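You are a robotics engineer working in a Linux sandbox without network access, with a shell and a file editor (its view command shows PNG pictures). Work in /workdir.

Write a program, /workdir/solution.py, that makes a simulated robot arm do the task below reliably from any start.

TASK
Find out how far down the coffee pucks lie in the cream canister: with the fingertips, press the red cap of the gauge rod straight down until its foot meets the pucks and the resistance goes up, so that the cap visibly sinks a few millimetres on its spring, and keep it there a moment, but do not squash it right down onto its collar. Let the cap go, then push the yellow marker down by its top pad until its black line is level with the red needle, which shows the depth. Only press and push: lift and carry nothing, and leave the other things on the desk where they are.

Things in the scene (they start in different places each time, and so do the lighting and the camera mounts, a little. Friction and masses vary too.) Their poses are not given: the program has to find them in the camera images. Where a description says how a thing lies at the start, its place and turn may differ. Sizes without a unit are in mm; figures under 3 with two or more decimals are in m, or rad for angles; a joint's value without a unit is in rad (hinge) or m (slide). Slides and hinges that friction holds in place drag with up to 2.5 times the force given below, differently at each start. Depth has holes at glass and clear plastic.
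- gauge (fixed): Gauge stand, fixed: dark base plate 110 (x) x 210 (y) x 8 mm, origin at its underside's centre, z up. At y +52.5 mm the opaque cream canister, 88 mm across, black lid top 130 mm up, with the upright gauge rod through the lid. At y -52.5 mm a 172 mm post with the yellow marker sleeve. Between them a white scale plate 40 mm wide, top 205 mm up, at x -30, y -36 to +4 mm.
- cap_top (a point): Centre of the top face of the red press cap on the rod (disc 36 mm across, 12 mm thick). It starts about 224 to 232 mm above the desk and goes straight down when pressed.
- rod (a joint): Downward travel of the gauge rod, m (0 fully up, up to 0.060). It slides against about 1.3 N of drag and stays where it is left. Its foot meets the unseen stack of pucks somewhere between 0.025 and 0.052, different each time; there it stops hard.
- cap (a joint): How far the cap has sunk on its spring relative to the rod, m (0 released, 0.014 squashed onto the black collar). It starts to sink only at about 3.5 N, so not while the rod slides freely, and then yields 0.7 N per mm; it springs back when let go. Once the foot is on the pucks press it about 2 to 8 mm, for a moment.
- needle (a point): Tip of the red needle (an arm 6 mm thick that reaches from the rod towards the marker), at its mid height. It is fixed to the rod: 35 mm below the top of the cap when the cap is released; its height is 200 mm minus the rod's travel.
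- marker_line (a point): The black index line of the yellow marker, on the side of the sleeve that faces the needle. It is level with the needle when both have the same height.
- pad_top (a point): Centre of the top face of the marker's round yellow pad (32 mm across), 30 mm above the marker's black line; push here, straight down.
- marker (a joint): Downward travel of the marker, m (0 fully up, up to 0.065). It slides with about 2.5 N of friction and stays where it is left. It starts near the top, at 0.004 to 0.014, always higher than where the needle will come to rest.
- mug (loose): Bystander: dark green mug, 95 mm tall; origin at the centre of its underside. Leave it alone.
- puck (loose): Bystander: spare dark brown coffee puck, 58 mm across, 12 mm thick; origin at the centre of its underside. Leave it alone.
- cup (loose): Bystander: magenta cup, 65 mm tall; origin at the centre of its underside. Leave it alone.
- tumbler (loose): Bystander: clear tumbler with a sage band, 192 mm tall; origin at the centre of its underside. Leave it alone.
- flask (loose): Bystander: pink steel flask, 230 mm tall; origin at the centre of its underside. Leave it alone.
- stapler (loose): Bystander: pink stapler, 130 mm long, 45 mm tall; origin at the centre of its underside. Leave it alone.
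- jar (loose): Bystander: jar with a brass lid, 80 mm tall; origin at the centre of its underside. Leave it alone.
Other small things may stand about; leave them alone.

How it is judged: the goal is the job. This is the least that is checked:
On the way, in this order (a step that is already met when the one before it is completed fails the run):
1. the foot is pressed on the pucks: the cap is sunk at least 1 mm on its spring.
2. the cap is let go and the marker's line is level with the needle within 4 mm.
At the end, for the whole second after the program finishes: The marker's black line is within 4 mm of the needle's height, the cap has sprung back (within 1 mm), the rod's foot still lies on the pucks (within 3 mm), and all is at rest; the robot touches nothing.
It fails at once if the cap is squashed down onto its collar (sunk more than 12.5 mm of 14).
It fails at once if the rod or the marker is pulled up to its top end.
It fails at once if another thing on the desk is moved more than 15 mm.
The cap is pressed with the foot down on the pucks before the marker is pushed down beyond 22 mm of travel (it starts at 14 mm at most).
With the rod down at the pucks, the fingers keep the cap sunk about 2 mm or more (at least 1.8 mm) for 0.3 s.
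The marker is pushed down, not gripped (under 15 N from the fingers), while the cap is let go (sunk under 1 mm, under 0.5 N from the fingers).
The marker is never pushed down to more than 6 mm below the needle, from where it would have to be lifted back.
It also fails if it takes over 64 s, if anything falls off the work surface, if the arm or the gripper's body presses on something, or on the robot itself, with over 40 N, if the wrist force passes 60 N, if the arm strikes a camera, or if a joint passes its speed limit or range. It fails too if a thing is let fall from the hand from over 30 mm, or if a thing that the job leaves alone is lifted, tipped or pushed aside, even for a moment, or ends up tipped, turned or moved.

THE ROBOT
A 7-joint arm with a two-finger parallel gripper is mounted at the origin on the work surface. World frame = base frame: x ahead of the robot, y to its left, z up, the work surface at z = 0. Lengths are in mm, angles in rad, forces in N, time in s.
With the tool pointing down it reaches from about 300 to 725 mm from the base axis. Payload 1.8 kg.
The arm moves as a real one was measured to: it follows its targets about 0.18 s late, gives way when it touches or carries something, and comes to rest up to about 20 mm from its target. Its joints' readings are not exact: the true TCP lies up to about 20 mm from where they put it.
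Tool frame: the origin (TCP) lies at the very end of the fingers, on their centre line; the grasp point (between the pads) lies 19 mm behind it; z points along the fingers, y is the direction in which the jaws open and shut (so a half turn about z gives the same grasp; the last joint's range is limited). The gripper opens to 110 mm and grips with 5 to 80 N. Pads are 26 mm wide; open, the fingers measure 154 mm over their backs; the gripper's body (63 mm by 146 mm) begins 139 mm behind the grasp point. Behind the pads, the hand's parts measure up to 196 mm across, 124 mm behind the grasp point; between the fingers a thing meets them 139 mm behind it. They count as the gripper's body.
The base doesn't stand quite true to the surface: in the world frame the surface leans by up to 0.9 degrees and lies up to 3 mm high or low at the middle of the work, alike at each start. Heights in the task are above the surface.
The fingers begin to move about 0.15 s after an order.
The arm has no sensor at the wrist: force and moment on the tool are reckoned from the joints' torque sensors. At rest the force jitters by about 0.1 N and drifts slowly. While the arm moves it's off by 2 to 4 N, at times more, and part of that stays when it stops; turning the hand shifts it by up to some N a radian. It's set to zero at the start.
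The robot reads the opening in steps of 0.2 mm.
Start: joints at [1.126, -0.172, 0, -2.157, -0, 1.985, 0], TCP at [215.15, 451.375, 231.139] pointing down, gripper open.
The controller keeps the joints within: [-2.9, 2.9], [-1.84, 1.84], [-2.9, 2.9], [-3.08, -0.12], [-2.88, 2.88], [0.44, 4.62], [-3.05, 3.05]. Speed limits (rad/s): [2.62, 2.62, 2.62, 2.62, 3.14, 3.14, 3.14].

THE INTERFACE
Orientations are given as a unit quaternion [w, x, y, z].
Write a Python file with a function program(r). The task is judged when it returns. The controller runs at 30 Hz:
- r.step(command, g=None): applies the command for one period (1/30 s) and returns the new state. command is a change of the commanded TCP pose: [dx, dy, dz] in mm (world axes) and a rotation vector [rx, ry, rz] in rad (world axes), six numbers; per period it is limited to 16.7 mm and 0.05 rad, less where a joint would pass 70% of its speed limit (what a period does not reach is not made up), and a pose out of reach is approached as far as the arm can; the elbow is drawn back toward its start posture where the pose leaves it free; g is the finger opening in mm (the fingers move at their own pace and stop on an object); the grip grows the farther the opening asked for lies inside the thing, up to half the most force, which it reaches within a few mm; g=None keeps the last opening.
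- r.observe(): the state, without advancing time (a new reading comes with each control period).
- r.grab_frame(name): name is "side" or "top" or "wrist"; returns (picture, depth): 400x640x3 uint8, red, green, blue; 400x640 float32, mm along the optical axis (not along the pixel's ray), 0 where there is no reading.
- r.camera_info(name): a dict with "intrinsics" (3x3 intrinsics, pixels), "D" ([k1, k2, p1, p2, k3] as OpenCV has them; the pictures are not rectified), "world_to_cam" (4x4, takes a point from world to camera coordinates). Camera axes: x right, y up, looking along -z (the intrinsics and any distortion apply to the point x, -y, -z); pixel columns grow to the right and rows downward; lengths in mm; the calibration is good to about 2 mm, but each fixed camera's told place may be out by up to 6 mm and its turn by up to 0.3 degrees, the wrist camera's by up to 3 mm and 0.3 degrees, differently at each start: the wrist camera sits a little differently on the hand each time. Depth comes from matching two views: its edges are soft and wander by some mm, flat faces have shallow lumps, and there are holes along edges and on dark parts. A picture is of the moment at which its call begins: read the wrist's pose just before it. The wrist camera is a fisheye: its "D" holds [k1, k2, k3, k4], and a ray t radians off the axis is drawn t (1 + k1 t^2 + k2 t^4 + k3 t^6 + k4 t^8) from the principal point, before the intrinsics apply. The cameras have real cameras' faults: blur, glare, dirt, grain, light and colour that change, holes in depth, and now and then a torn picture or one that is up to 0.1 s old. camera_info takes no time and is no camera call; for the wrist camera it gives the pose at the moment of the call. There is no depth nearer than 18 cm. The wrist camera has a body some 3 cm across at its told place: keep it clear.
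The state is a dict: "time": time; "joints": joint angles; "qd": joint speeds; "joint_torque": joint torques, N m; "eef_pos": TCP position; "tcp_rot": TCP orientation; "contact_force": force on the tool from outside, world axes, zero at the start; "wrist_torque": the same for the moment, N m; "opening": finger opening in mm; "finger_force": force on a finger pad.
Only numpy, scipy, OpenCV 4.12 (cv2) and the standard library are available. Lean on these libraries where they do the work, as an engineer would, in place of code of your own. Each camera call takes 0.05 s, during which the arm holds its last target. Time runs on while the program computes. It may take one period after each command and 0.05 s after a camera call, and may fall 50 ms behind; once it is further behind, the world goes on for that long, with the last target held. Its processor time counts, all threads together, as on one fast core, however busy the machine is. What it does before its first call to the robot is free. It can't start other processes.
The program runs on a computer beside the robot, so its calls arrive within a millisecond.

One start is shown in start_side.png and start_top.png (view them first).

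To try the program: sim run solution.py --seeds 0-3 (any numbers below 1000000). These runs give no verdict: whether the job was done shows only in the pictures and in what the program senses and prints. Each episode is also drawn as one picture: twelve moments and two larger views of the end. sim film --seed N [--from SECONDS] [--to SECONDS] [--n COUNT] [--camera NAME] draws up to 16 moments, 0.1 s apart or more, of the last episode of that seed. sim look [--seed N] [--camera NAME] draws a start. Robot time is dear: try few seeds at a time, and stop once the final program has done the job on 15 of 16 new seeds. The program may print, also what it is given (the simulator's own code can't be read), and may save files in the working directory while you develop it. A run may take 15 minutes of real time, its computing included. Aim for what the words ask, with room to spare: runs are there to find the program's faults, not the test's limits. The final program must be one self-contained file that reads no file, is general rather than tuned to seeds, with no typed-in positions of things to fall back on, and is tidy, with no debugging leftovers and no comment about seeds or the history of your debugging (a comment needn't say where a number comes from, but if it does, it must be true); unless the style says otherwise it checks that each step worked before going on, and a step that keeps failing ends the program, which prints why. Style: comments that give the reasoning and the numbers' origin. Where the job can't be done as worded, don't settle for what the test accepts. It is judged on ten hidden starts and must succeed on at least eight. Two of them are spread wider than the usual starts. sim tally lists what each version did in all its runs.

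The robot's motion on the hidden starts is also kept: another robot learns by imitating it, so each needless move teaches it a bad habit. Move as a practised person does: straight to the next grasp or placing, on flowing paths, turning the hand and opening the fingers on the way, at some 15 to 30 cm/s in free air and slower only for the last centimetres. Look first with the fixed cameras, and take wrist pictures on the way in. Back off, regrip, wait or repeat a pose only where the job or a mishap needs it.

View /workdir/start_side.png

View /workdir/start_top.png

```bash
cd /workdir; ls -la; sim --help; sim run --help; sim look --help; sim film --help; nproc; python3 -c "import matplotlib; print(matplotlib.__version__)"
```

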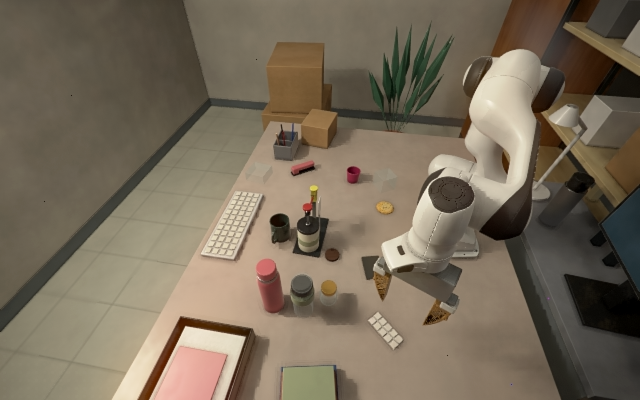

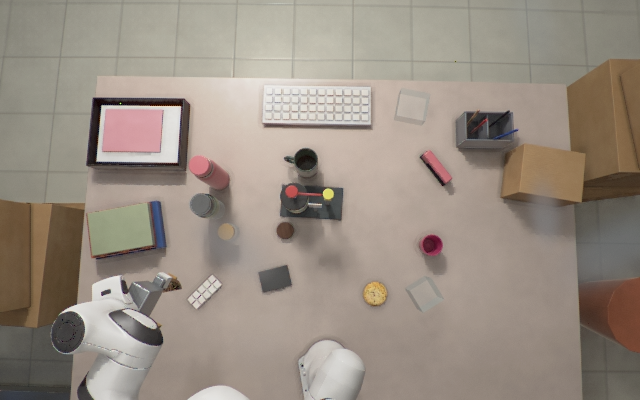

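```text
total 580
drwxr-xr-x  3 agent agent   4096 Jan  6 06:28 .
drwxr-xr-x 23 root  root    4096 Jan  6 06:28 ..
drwxr-xr-x  2 agent agent   4096 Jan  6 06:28 pics
-rw-r--r--  1 agent agent 282951 Jan  1  1970 start_side.png
-rw-r--r--  1 agent agent 293874 Jan  1  1970 start_top.png
usage: sim [-h] {run,look,film,tally} ...

positional arguments:
  {run,look,film,tally}

options:
  -h, --help            show this help message and exit
usage: sim run [-h] [--seeds SEEDS] [--film] program

positional arguments:
  program

options:
  -h, --help     show this help message and exit
  --seeds SEEDS
  --film
usage: sim look [-h] [--seed SEED] [--camera CAMERA]

options:
  -h, --help       show this help message and exit
  --seed SEED
  --camera CAMERA
usage: sim film [-h] [--seed SEED] [--from START] [--to STOP] [--n N]
                [--camera CAMERA]

options:
  -h, --help       show this help message and exit
  --seed SEED
  --from START
  --to STOP
  --n N
  --camera CAMERA
4
Traceback (most recent call last):
  File "<string>", line 1, in <module>
    import matplotlib; print(matplotlib.__version__)
    ^^^^^^^^^^^^^^^^^
ModuleNotFoundError: No module named 'matplotlib'
```

```bash
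cd /workdir; mkdir -p data; cat > cap.py <<'E'
import numpy as np, pickle, time, os
def program(r):
    out={'s':r.observe()}
    for n in ('top','side','wrist'):
        out[n]=[r.grab_frame(n) for _ in range(3)]
        out[n+'_info']=r.camera_info(n)
    k=len([f for f in os.listdir('/workdir/data') if f.startswith('s')])
    fn='/workdir/data/s%d_%d.pkl'%(k,os.getpid())
    pickle.dump(out,open(fn,'wb'))
    print(fn,out['s'])
    for n in ('top','side','wrist'): print(n,out[n+'_info'])
E
sim run cap.py --seeds 0-0; ls data pics
```

```text
seed 0: ran (1.75 s)
  peaks (forces smoothed over 0.04 s; joint_speed as a share of its limit): {'wrist_N': 0.05, 'joint_speed': 0.0}
  printed:
    /workdir/data/s0_878.pkl {'time': 0.0, 'joints': array([ 1.12597246e+00, -1.66706755e-01,  5.31124390e-05, -2.15705844e+00,
           -1.09470318e-07,  1.98512069e+00,  5.22141461e-05]), 'qd': array([-1.60295937e-03, -7.94464317e-04, -1.60478162e-03,  1.33257793e-05,
            7.67895890e-04,  2.56991970e-03,  1.67510380e-04]), 'joint_torque': array([ -0.10347144, -27.8321289 ,  -0.22652524,  25.61113044,
             0.73932882,   2.75284559,   0.03021969]), 'eef_pos': array([214.86848449, 450.81240016, 228.47398488]), 'tcp_rot': array([ 0.00139981,  0.84566215,  0.53371218, -0.00220938]), 'contact_force': array([0., 0., 0.]), 'wrist_torque': array([-0.00146942, -0.00095048, -0.00221025]), 'finger_force': 0.0, 'opening': 110.52600000000001}
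    top {'intrinsics': array([[385.92777778,   0.        , 319.67222222],
           [  0.        , 385.76111111, 204.13333333],
           [  0.        ,   0.        ,   1.        ]]), 'D': array([-7.390e-03, -5.318e-02, -5.800e-04,  2.000e-05,  3.621e-02]), 'world_to_cam': array([[-7.31722001e-03, -9.99940716e-01,  8.06364321e-03,
             2.58374483e+01],
           [ 9.94621554e-01, -6.44466615e-03,  1.03375191e-01,
            -5.20147159e+02],
           [-1.03317095e-01,  8.77669236e-03,  9.94609746e-01,
            -1.24173300e+03],
           [ 0.00000000e+00,  0.00000000e+00,  0.00000000e+00,
             1.00000000e+00]])}
    side {'intrinsics': array([[291.3       ,   0.        , 319.65555556],
           [  0.        , 291.3       , 205.48888889],
           [  0.        ,   0.        ,   1.        ]]), 'D': array([0., 0., 0., 0., 0.]), 'world_to_cam': array([[-9.83618001e-01, -1.79100188e-01,  2.04633890e-02,
             5.00695775e+02],
           [ 1.39973030e-01, -6.87293451e-01,  7.12765924e-01,
            -1.61606058e+02],
           [-1.13592157e-01,  7.03953716e-01,  7.01103407e-01,
            -1.20850332e+03],
           [ 0.00000000e+00,  0.00000000e+00,  0.00000000e+00,
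             1.00000000e+00]])}
    wrist {'intrinsics': array([[352.83333333,   0.        , 319.5       ],
           [  0.        , 353.72222222, 199.5       ],
           [  0.        ,   0.        ,   1.        ]]), 'D': array([ 0.36997,  1.08953, -2.08584,  0.91086]), 'world_to_cam': array([[ 9.02391957e-01, -4.30914893e-01, -1.05365178e-03,
             1.41945827e+01],
           [ 4.16706004e-01,  8.73254221e-01, -2.52553304e-01,
            -4.50742228e+02],
           [ 1.09749086e-01,  2.27463007e-01,  9.67582409e-01,
            -5.81662585e+02],
           [ 0.00000000e+00,  0.00000000e+00,  0.00000000e+00,
             1.00000000e+00]])}
1 run
data:
s0_878.pkl

pics:
```

```bash
cd /workdir; sed -i "s/^    print(fn.*/    print(fn)/; /for n in ('top','side','wrist'): print/d" cap.py; sim run cap.py --seeds 1-11 | grep -v peaks; ls data pics; sim tally
```

```text
seed 1: ran (1.75 s)
  printed:
    /workdir/data/s4_1450.pkl
seed 2: ran (1.75 s)
  printed:
    /workdir/data/s2_1451.pkl
seed 3: ran (1.75 s)
  printed:
    /workdir/data/s3_1452.pkl
seed 4: ran (1.75 s)
  printed:
    /workdir/data/s1_1456.pkl
seed 5: ran (1.75 s)
  printed:
    /workdir/data/s5_3402.pkl
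seed 6: ran (1.75 s)
  printed:
    /workdir/data/s6_3405.pkl
seed 7: ran (1.75 s)
  printed:
    /workdir/data/s8_3408.pkl
seed 8: ran (1.75 s)
  printed:
    /workdir/data/s7_3411.pkl
seed 9: ran (1.75 s)
  printed:
    /workdir/data/s9_5429.pkl
seed 10: ran (1.75 s)
  printed:
    /workdir/data/s11_5459.pkl
seed 11: ran (1.75 s)
  printed:
    /workdir/data/s10_5462.pkl
11 run
data:
s0_878.pkl
s10_5462.pkl
s11_5459.pkl
s1_1456.pkl
s2_1451.pkl
s3_1452.pkl
s4_1450.pkl
s5_3402.pkl
s6_3405.pkl
s7_3411.pkl
s8_3408.pkl
s9_5429.pkl

pics:
version 1, cap.py: 1 runs, on seeds 0; peak wrist force 0 N, highest fall 0 mm, largest shift of a thing to be left alone 0 mm
version 2, cap.py: 11 runs, on seeds 1-11; peak wrist force 0 N, highest fall 0 mm, largest shift of a thing to be left alone 0 mm
The program as it stands hasn't run.
```

```bash
cd /workdir; m(){ mv data/$1 data/start$2.pkl; }; m s0_878.pkl 0; m s4_1450.pkl 1; m s2_1451.pkl 2; m s3_1452.pkl 3; m s1_1456.pkl 4; m s5_3402.pkl 5; m s6_3405.pkl 6; m s8_3408.pkl 7; m s7_3411.pkl 8; m s9_5429.pkl 9; m s11_5459.pkl 10; m s10_5462.pkl 11
cat > v.py <<'E'
import pickle,cv2,numpy as np
D=[pickle.load(open(f'data/start{i}.pkl','rb')) for i in range(12)]
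for n,sl in (('top',np.s_[70:340,120:520]),('side',np.s_[100:370,130:530])):
    im=[d[n][0][0][sl][...,::-1] for d in D]
    cv2.imwrite(f'pics/all_{n}.png',np.vstack([np.hstack(im[i*4:i*4+4]) for i in range(3)]))
d=D[0]
def dv(z,a,b):
    c=cv2.applyColorMap(np.clip((z-a)/(b-a)*255,0,255).astype('u1'),cv2.COLORMAP_TURBO);c[z==0]=0;return c
cv2.imwrite('pics/w.png',np.vstack([np.hstack([d['wrist'][0][0][...,::-1],dv(d['wrist'][0][1],150,700)]),
 np.hstack([cv2.resize(x,None,fx=5,fy=5,interpolation=0) for x in (d['top'][0][0][160:240,250:378,::-1],dv(d['top'][0][1][160:240,250:378],1000,1350))]),
 np.hstack([cv2.resize(x,None,fx=5,fy=5,interpolation=0) for x in (d['side'][0][0][178:258,250:378,::-1],dv(d['side'][0][1][178:258,250:378],950,1350))])]))
E
python3 v.py
```

View /workdir/pics/all_top.png

View /workdir/pics/all_side.png

View /workdir/pics/w.png

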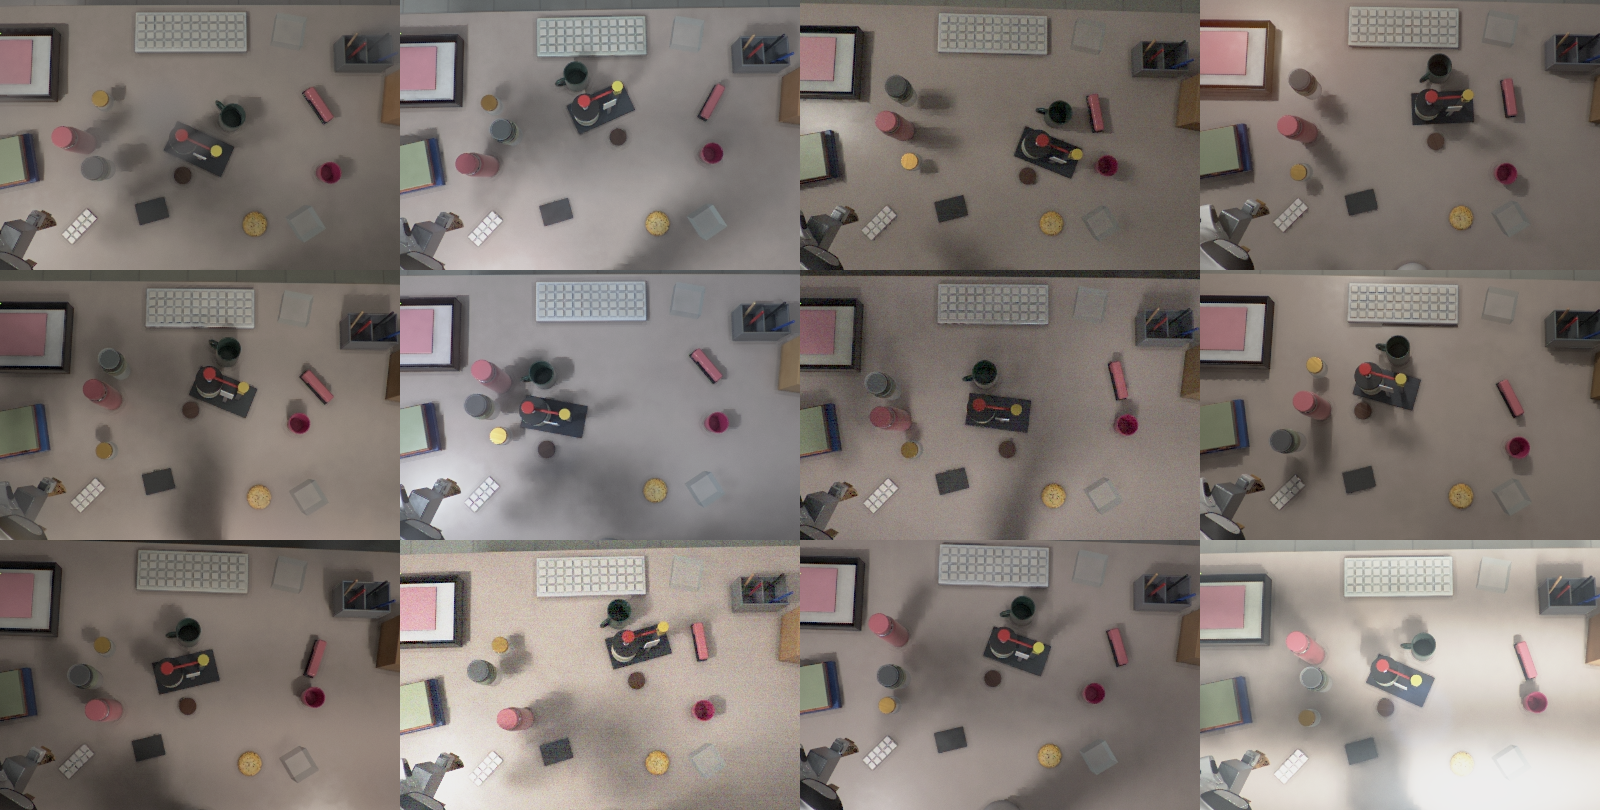

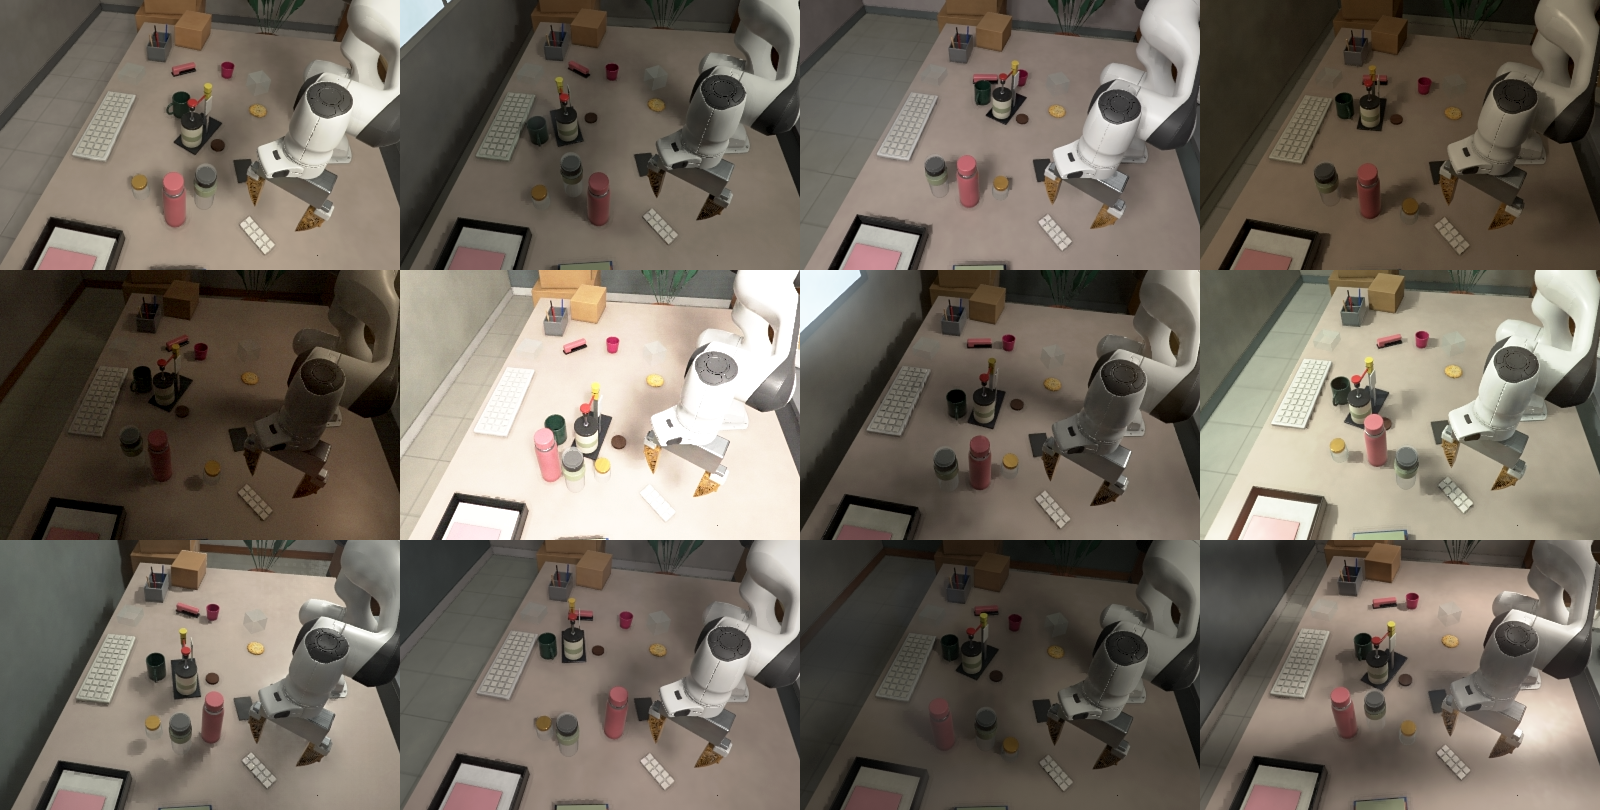

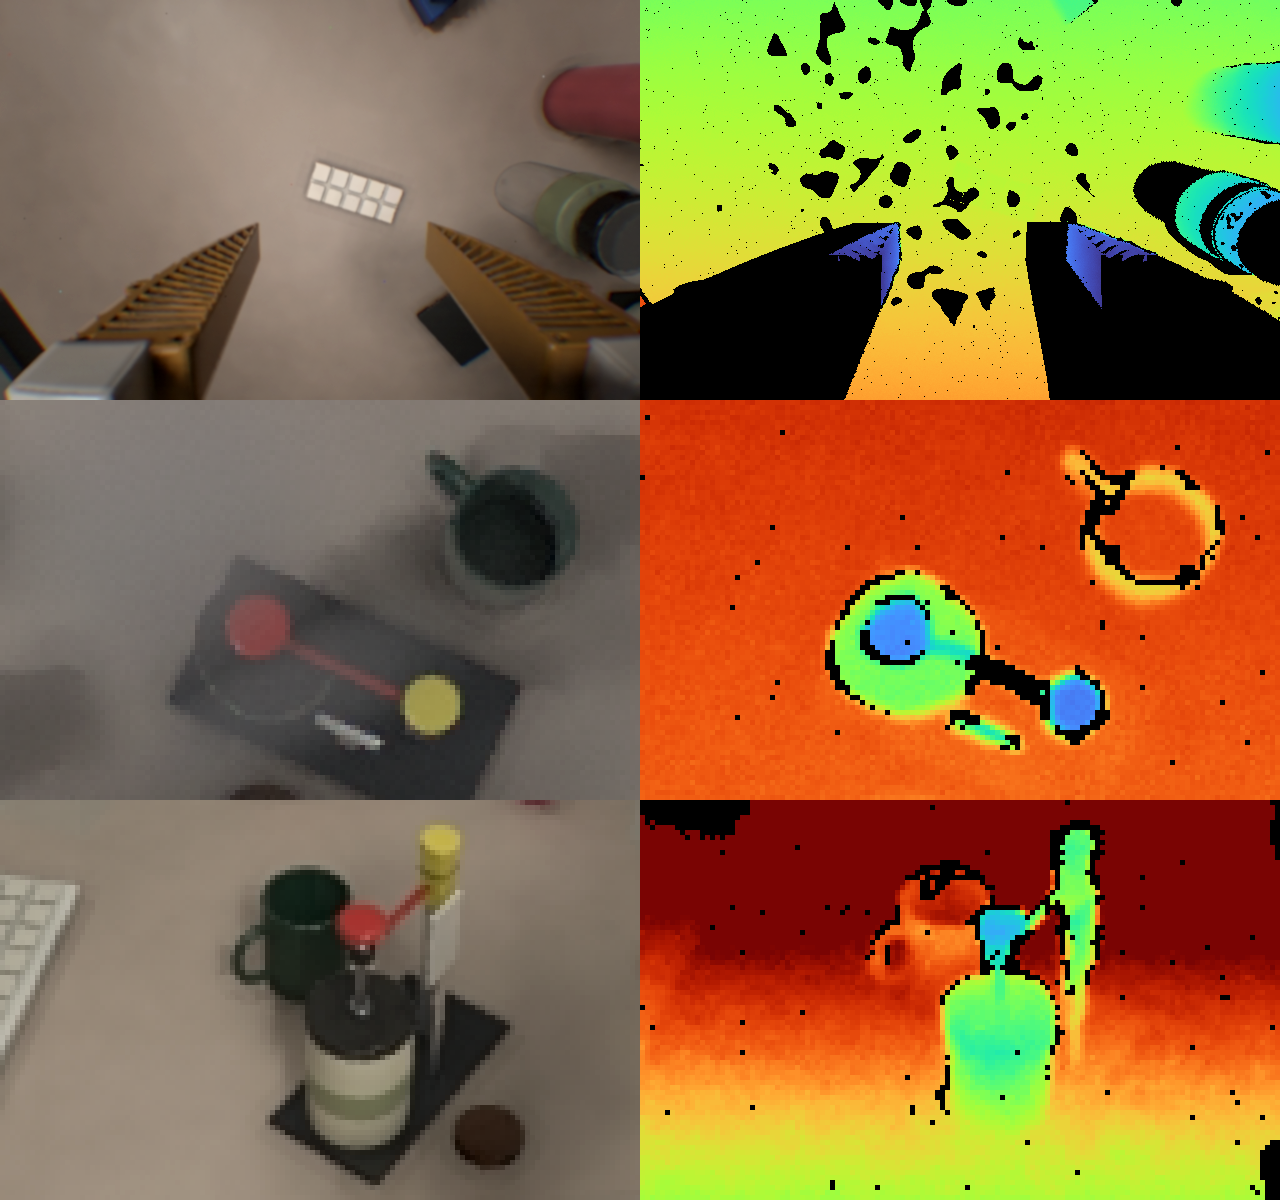

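```bash
cd /workdir; cat > per.py <<'E'
import cv2, numpy as np
from scipy.spatial.transform import Rotation
cv2.setNumThreads(1)
FLIP=np.array([1.,-1.,-1.])
class Lens:
    def __init__(s,info):
        s.K=np.array(info['intrinsics'],float); s.D=np.array(info['D'],float); s.fish=len(s.D)==4
        u,v=np.meshgrid(np.arange(640.),np.arange(400.))
        p=np.stack([u,v],-1).reshape(-1,1,2)
        n=(cv2.fisheye.undistortPoints if s.fish else cv2.undistortPoints)(p,s.K,s.D).reshape(400,640,2)
        s.rays=np.dstack([n,np.ones((400,640))])*FLIP
    def project(s,pc):
        p=(pc*FLIP).reshape(-1,1,3)
        f=cv2.fisheye.projectPoints if s.fish else cv2.projectPoints
        return f(p,np.zeros(3),np.zeros(3),s.K,s.D)[0].reshape(pc.shape[:-1]+(2,))
def cloud(l,info,z):
    T=np.linalg.inv(info['world_to_cam']); return (l.rays*z[...,None])@T[:3,:3].T+T[:3,3]
def plane(P):
    m=abs(P[:,2])<40
    for tol in (15,8,4,3,3):
        A=np.c_[P[:,:2],np.ones(len(P))]
        c=np.linalg.lstsq(A[m],P[m,2],rcond=None)[0]; res=P[:,2]-A@c; m=abs(res)<tol
    return c,res[m].std(),m.mean()
E
cat > t.py <<'E'
from per import *; import pickle
np.set_printoptions(precision=3,suppress=True,linewidth=160)
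for i in range(12):
    d=pickle.load(open(f'data/start{i}.pkl','rb'))
    s=d['s'];R=Rotation.from_quat(s['tcp_rot'],scalar_first=True).as_matrix()
    T=np.linalg.inv(d['wrist_info']['world_to_cam'])
    print(i,s['eef_pos'],'cam in tool',R.T@(T[:3,3]-s['eef_pos']),(R.T@T[:3,:3])[:,2])
    for n in ('top','side','wrist'):
        l=Lens(d[n+'_info']); im,z=d[n][0]; P=cloud(l,d[n+'_info'],z)
        m=(z>0)
        if n!='wrist': m&=(P[...,0]>250)&(P[...,0]<750)&(abs(P[...,1])<400)
        c,sd,fr=plane(P[m][::7]); print('   ',n,np.degrees(c[:2]),c@[500,0,1],round(sd,2),round(fr,2))
        if n=='top':
            h=P[...,2]-P[...,:2]@c[:2]-c[2]
            k,lab,st,ce=cv2.connectedComponentsWithStats((m&(h>208)&(h<245)).astype('u1'))
            for j in range(1,k):
                if st[j,4]>20: print('        ',st[j,4],P[lab==j].mean(0)[:2],np.median(h[lab==j]).round(1),np.median(im[lab==j],0))
        if n=='wrist':
            Q=(P[m]-s['eef_pos'])@R
            for sg in (1,-1):
                q=Q[(Q[:,2]>-8)&(Q[:,2]<15)&(abs(Q[:,0])<30)&(abs(Q[:,1]*sg-55)<15)]
                print('        tip',np.percentile(q,[2,98],axis=0).T.ravel())
E
python3 t.py
```

```text
0 [214.868 450.812 228.474] cam in tool [  82.486  -13.296 -220.946] [ 0.247  0.001 -0.969]
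    top [-0.335 -0.25 ] 4.362298437702019 1.61 0.6
         175 [493.488 387.318] 228.8 [161. 101. 106.]
         95 [494.475  74.862] 224.1 [130.  73.  73.]
         67 [453.67  -22.001] 227.8 [161. 152.  77.]
    side [-0.511 -0.133] -3.4862597039070775 1.66 0.52
    wrist [0.646 0.601] 3.5574680484451084 0.91 0.89
        tip [-13.974  10.723  56.047  64.034  -7.835   2.534]
        tip [-22.462  10.986 -58.359 -53.442  -7.933  11.808]
1 [214.877 450.823 228.451] cam in tool [  82.479  -13.3   -220.963] [ 0.248  0.001 -0.969]
    top [-0.32  -0.049] -1.3832464072450381 1.63 0.58
         58 [633.216 -13.317] 224.4 [198. 197. 102.]
         88 [592.143  82.94 ] 226.4 [174.  72.  75.]
         92 [418.963 392.854] 226.1 [114.   79.   84.5]
    side [-0.323 -0.423] 3.321578452103831 1.65 0.51
    wrist [0.792 0.512] 7.14945028792552 0.9 0.89
        tip [-12.373  11.643  53.199  65.677  -7.958   5.475]
        tip [-23.477  12.028 -62.526 -55.998  -7.761  12.01 ]
2 [214.866 450.853 228.467] cam in tool [  82.473  -13.266 -220.939] [ 0.248  0.001 -0.969]
    top [-0.188 -0.355] 4.61240624477036 1.64 0.58
         339 [530.688 346.08 ] 229.4 [150.  95.  98.]
         97 [485.679 -93.814] 226.7 [113.  43.  42.]
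         64 [ 447.196 -189.429] 226.3 [140. 122.  56.]
    side [-0.055 -0.222] -4.5115856864837465 1.64 0.47
    wrist [1.006 0.491] 6.704971897772953 0.91 0.93
        tip [-14.587   9.883  55.922  67.49   -7.885   5.584]
        tip [-24.704  11.019 -58.947 -53.564  -7.96   11.672]
3 [214.867 450.834 228.464] cam in tool [  82.477  -13.3   -220.95 ] [ 0.248  0.001 -0.969]
    top [-0.293 -0.549] 3.200326513039853 1.6 0.57
         105 [592.083 -38.775] 228.6 [131.  53.  51.]
         75 [ 598.037 -142.06 ] 223.7 [147. 125.  64.]
         343 [499.512 363.656] 229.1 [159.  94.  98.]
    side [-0.252 -0.667] 5.096997101226494 1.64 0.5
    wrist [0.732 0.538] 6.895330595225273 0.91 0.92
        tip [-11.604  12.957  55.17   64.698  -7.921   1.463]
        tip [-25.064  12.696 -60.323 -54.078  -7.754  14.217]
4 [214.873 450.842 228.473] cam in tool [  82.47   -13.284 -220.938] [ 0.248  0.001 -0.969]
    top [-0.391 -0.348] -1.1107488906453828 1.62 0.56
         87 [591.24   16.267] 223.7 [128.  51.  49.]
         306 [539.272 344.258] 228.9 [101.  59.  62.]
         64 [548.711 -78.309] 224.2 [162. 143.  75.]
    side [-0.383 -0.202] -2.0279562758731675 1.65 0.46
    wrist [0.792 0.497] 4.486977565486878 0.91 0.93
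        tip [-10.691  13.723  55.063  65.873  -7.858   7.035]
        tip [-22.633  13.465 -60.015 -53.428  -7.752  14.257]
5 [214.853 450.803 228.451] cam in tool [  82.5    -13.285 -220.966] [ 0.247  0.001 -0.969]
    top [-0.315 -0.288] -5.00260131964119 1.63 0.58
         336 [589.076 358.781] 228.7 [181. 121. 137.]
         112 [483.273 231.758] 226.6 [172.  79.  83.]
         50 [461.856 127.737] 227.1 [193.  179.5 102. ]
    side [-0.342 -0.187] -0.5259159810731671 1.68 0.45
    wrist [0.909 0.553] 4.2879609920994355 0.92 0.89
        tip [-10.394  14.766  56.039  64.94   -7.813   1.264]
        tip [-22.559  15.201 -59.529 -53.115  -7.819  11.344]
6 [214.912 450.825 228.478] cam in tool [  82.478  -13.322 -220.931] [ 0.248  0.001 -0.969]
    top [-0.274 -0.526] -0.4295258026931599 1.61 0.57
         93 [501.867  78.758] 229.7 [107.  44.  42.]
         57 [489.677 -24.62 ] 220.6 [122. 108.  55.]
         325 [462.962 352.895] 228.6 [111.  66.  70.]
    side [-0.036 -0.476] 2.461588500164377 1.62 0.49
    wrist [0.756 0.506] 7.894600226596367 0.91 0.91
        tip [-9.927 12.355 56.092 64.408 -7.916 -0.015]
        tip [-19.635  12.229 -57.462 -53.305  -7.969  13.638]
7 [214.873 450.787 228.427] cam in tool [  82.491  -13.317 -220.992] [ 0.247  0.001 -0.969]
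    top [ 0.004 -0.362] -0.007054672289677072 1.61 0.57
         100 [589.867 148.445] 228.3 [154.  60.  58.]
         59 [563.218  45.481] 225.1 [163. 148.  76.]
         358 [494.301 314.018] 228.8 [149.  88.  92.]
    side [-0.259 -0.488] 3.43141211498071 1.61 0.47
    wrist [0.856 0.361] 8.266525495863457 0.91 0.93
        tip [-11.881  13.288  54.417  64.032  -7.692  -1.115]
        tip [-19.013  12.61  -60.633 -54.617  -7.921  11.385]
8 [214.907 450.846 228.487] cam in tool [  82.47   -13.336 -220.914] [ 0.248  0.001 -0.969]
    top [-0.194 -0.301] 2.024057995783109 1.61 0.59
         58 [540.308  10.306] 226.8 [144. 132.  64.]
         101 [512.291 112.172] 229.4 [119.  44.  42.]
         344 [391.967 301.95 ] 229.1 [126.5  73.   76. ]
    side [-0.27  -0.502] 3.226543992838528 1.66 0.47
    wrist [0.996 0.434] 8.79446738450449 0.91 0.88
        tip [-12.231  11.737  54.261  67.634  -7.876   8.493]
        tip [-22.859  12.397 -59.589 -54.593  -7.631  13.978]
9 [214.865 450.879 228.517] cam in tool [  82.466  -13.247 -220.883] [ 0.248  0.001 -0.969]
    top [-0.199 -0.292] 7.040997147598803 1.63 0.57
         75 [ 637.072 -152.685] 225.8 [220. 197. 101.]
         93 [611.697 -50.466] 225.3 [187.  83.  78.]
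         320 [387.537 289.076] 228.3 [213. 140. 146.]
    side [-0.267 -0.087] -8.9620262632698 1.6 0.48
    wrist [1.007 0.692] 6.457099958380159 0.91 0.91
        tip [-11.303  13.327  56.636  65.979  -7.906  -2.08 ]
        tip [-26.483  13.455 -59.416 -52.837  -7.858  14.   ]
10 [214.872 450.828 228.453] cam in tool [  82.47   -13.296 -220.964] [ 0.247  0.001 -0.969]
    top [-0.301 -0.171] -5.501775376291805 1.6 0.57
         326 [615.828 366.621] 230.0 [165.  98. 107.]
         93 [592.011  11.099] 225.8 [148.  58.  59.]
         66 [558.547 -85.72 ] 227.0 [181. 176.  85.]
    side [-0.455 -0.212] -1.8345480175169624 1.64 0.48
    wrist [0.749 0.612] 4.245290457421764 0.91 0.93
        tip [-13.028  11.357  53.175  65.739  -7.801   9.902]
        tip [-23.81   11.342 -61.488 -55.989  -7.95   12.428]
11 [214.867 450.812 228.431] cam in tool [  82.49   -13.304 -220.978] [ 0.247  0.001 -0.969]
    top [-0.501 -0.414] 6.244767649182448 1.63 0.59
         322 [589.744 338.781] 227.9 [226. 158. 165.]
         88 [519.398  93.871] 226.0 [227.  132.5 133. ]
         52 [475.228   0.303] 224.8 [237. 236. 164.]
    side [-0.215 -0.273] 2.898620281092831 1.65 0.44
    wrist [1.085 0.402] 7.220980498360122 0.91 0.94
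        tip [-14.59   10.005  56.567  63.687  -7.587   0.579]
        tip [-20.247  10.855 -57.92  -52.424  -7.895  10.748]
```

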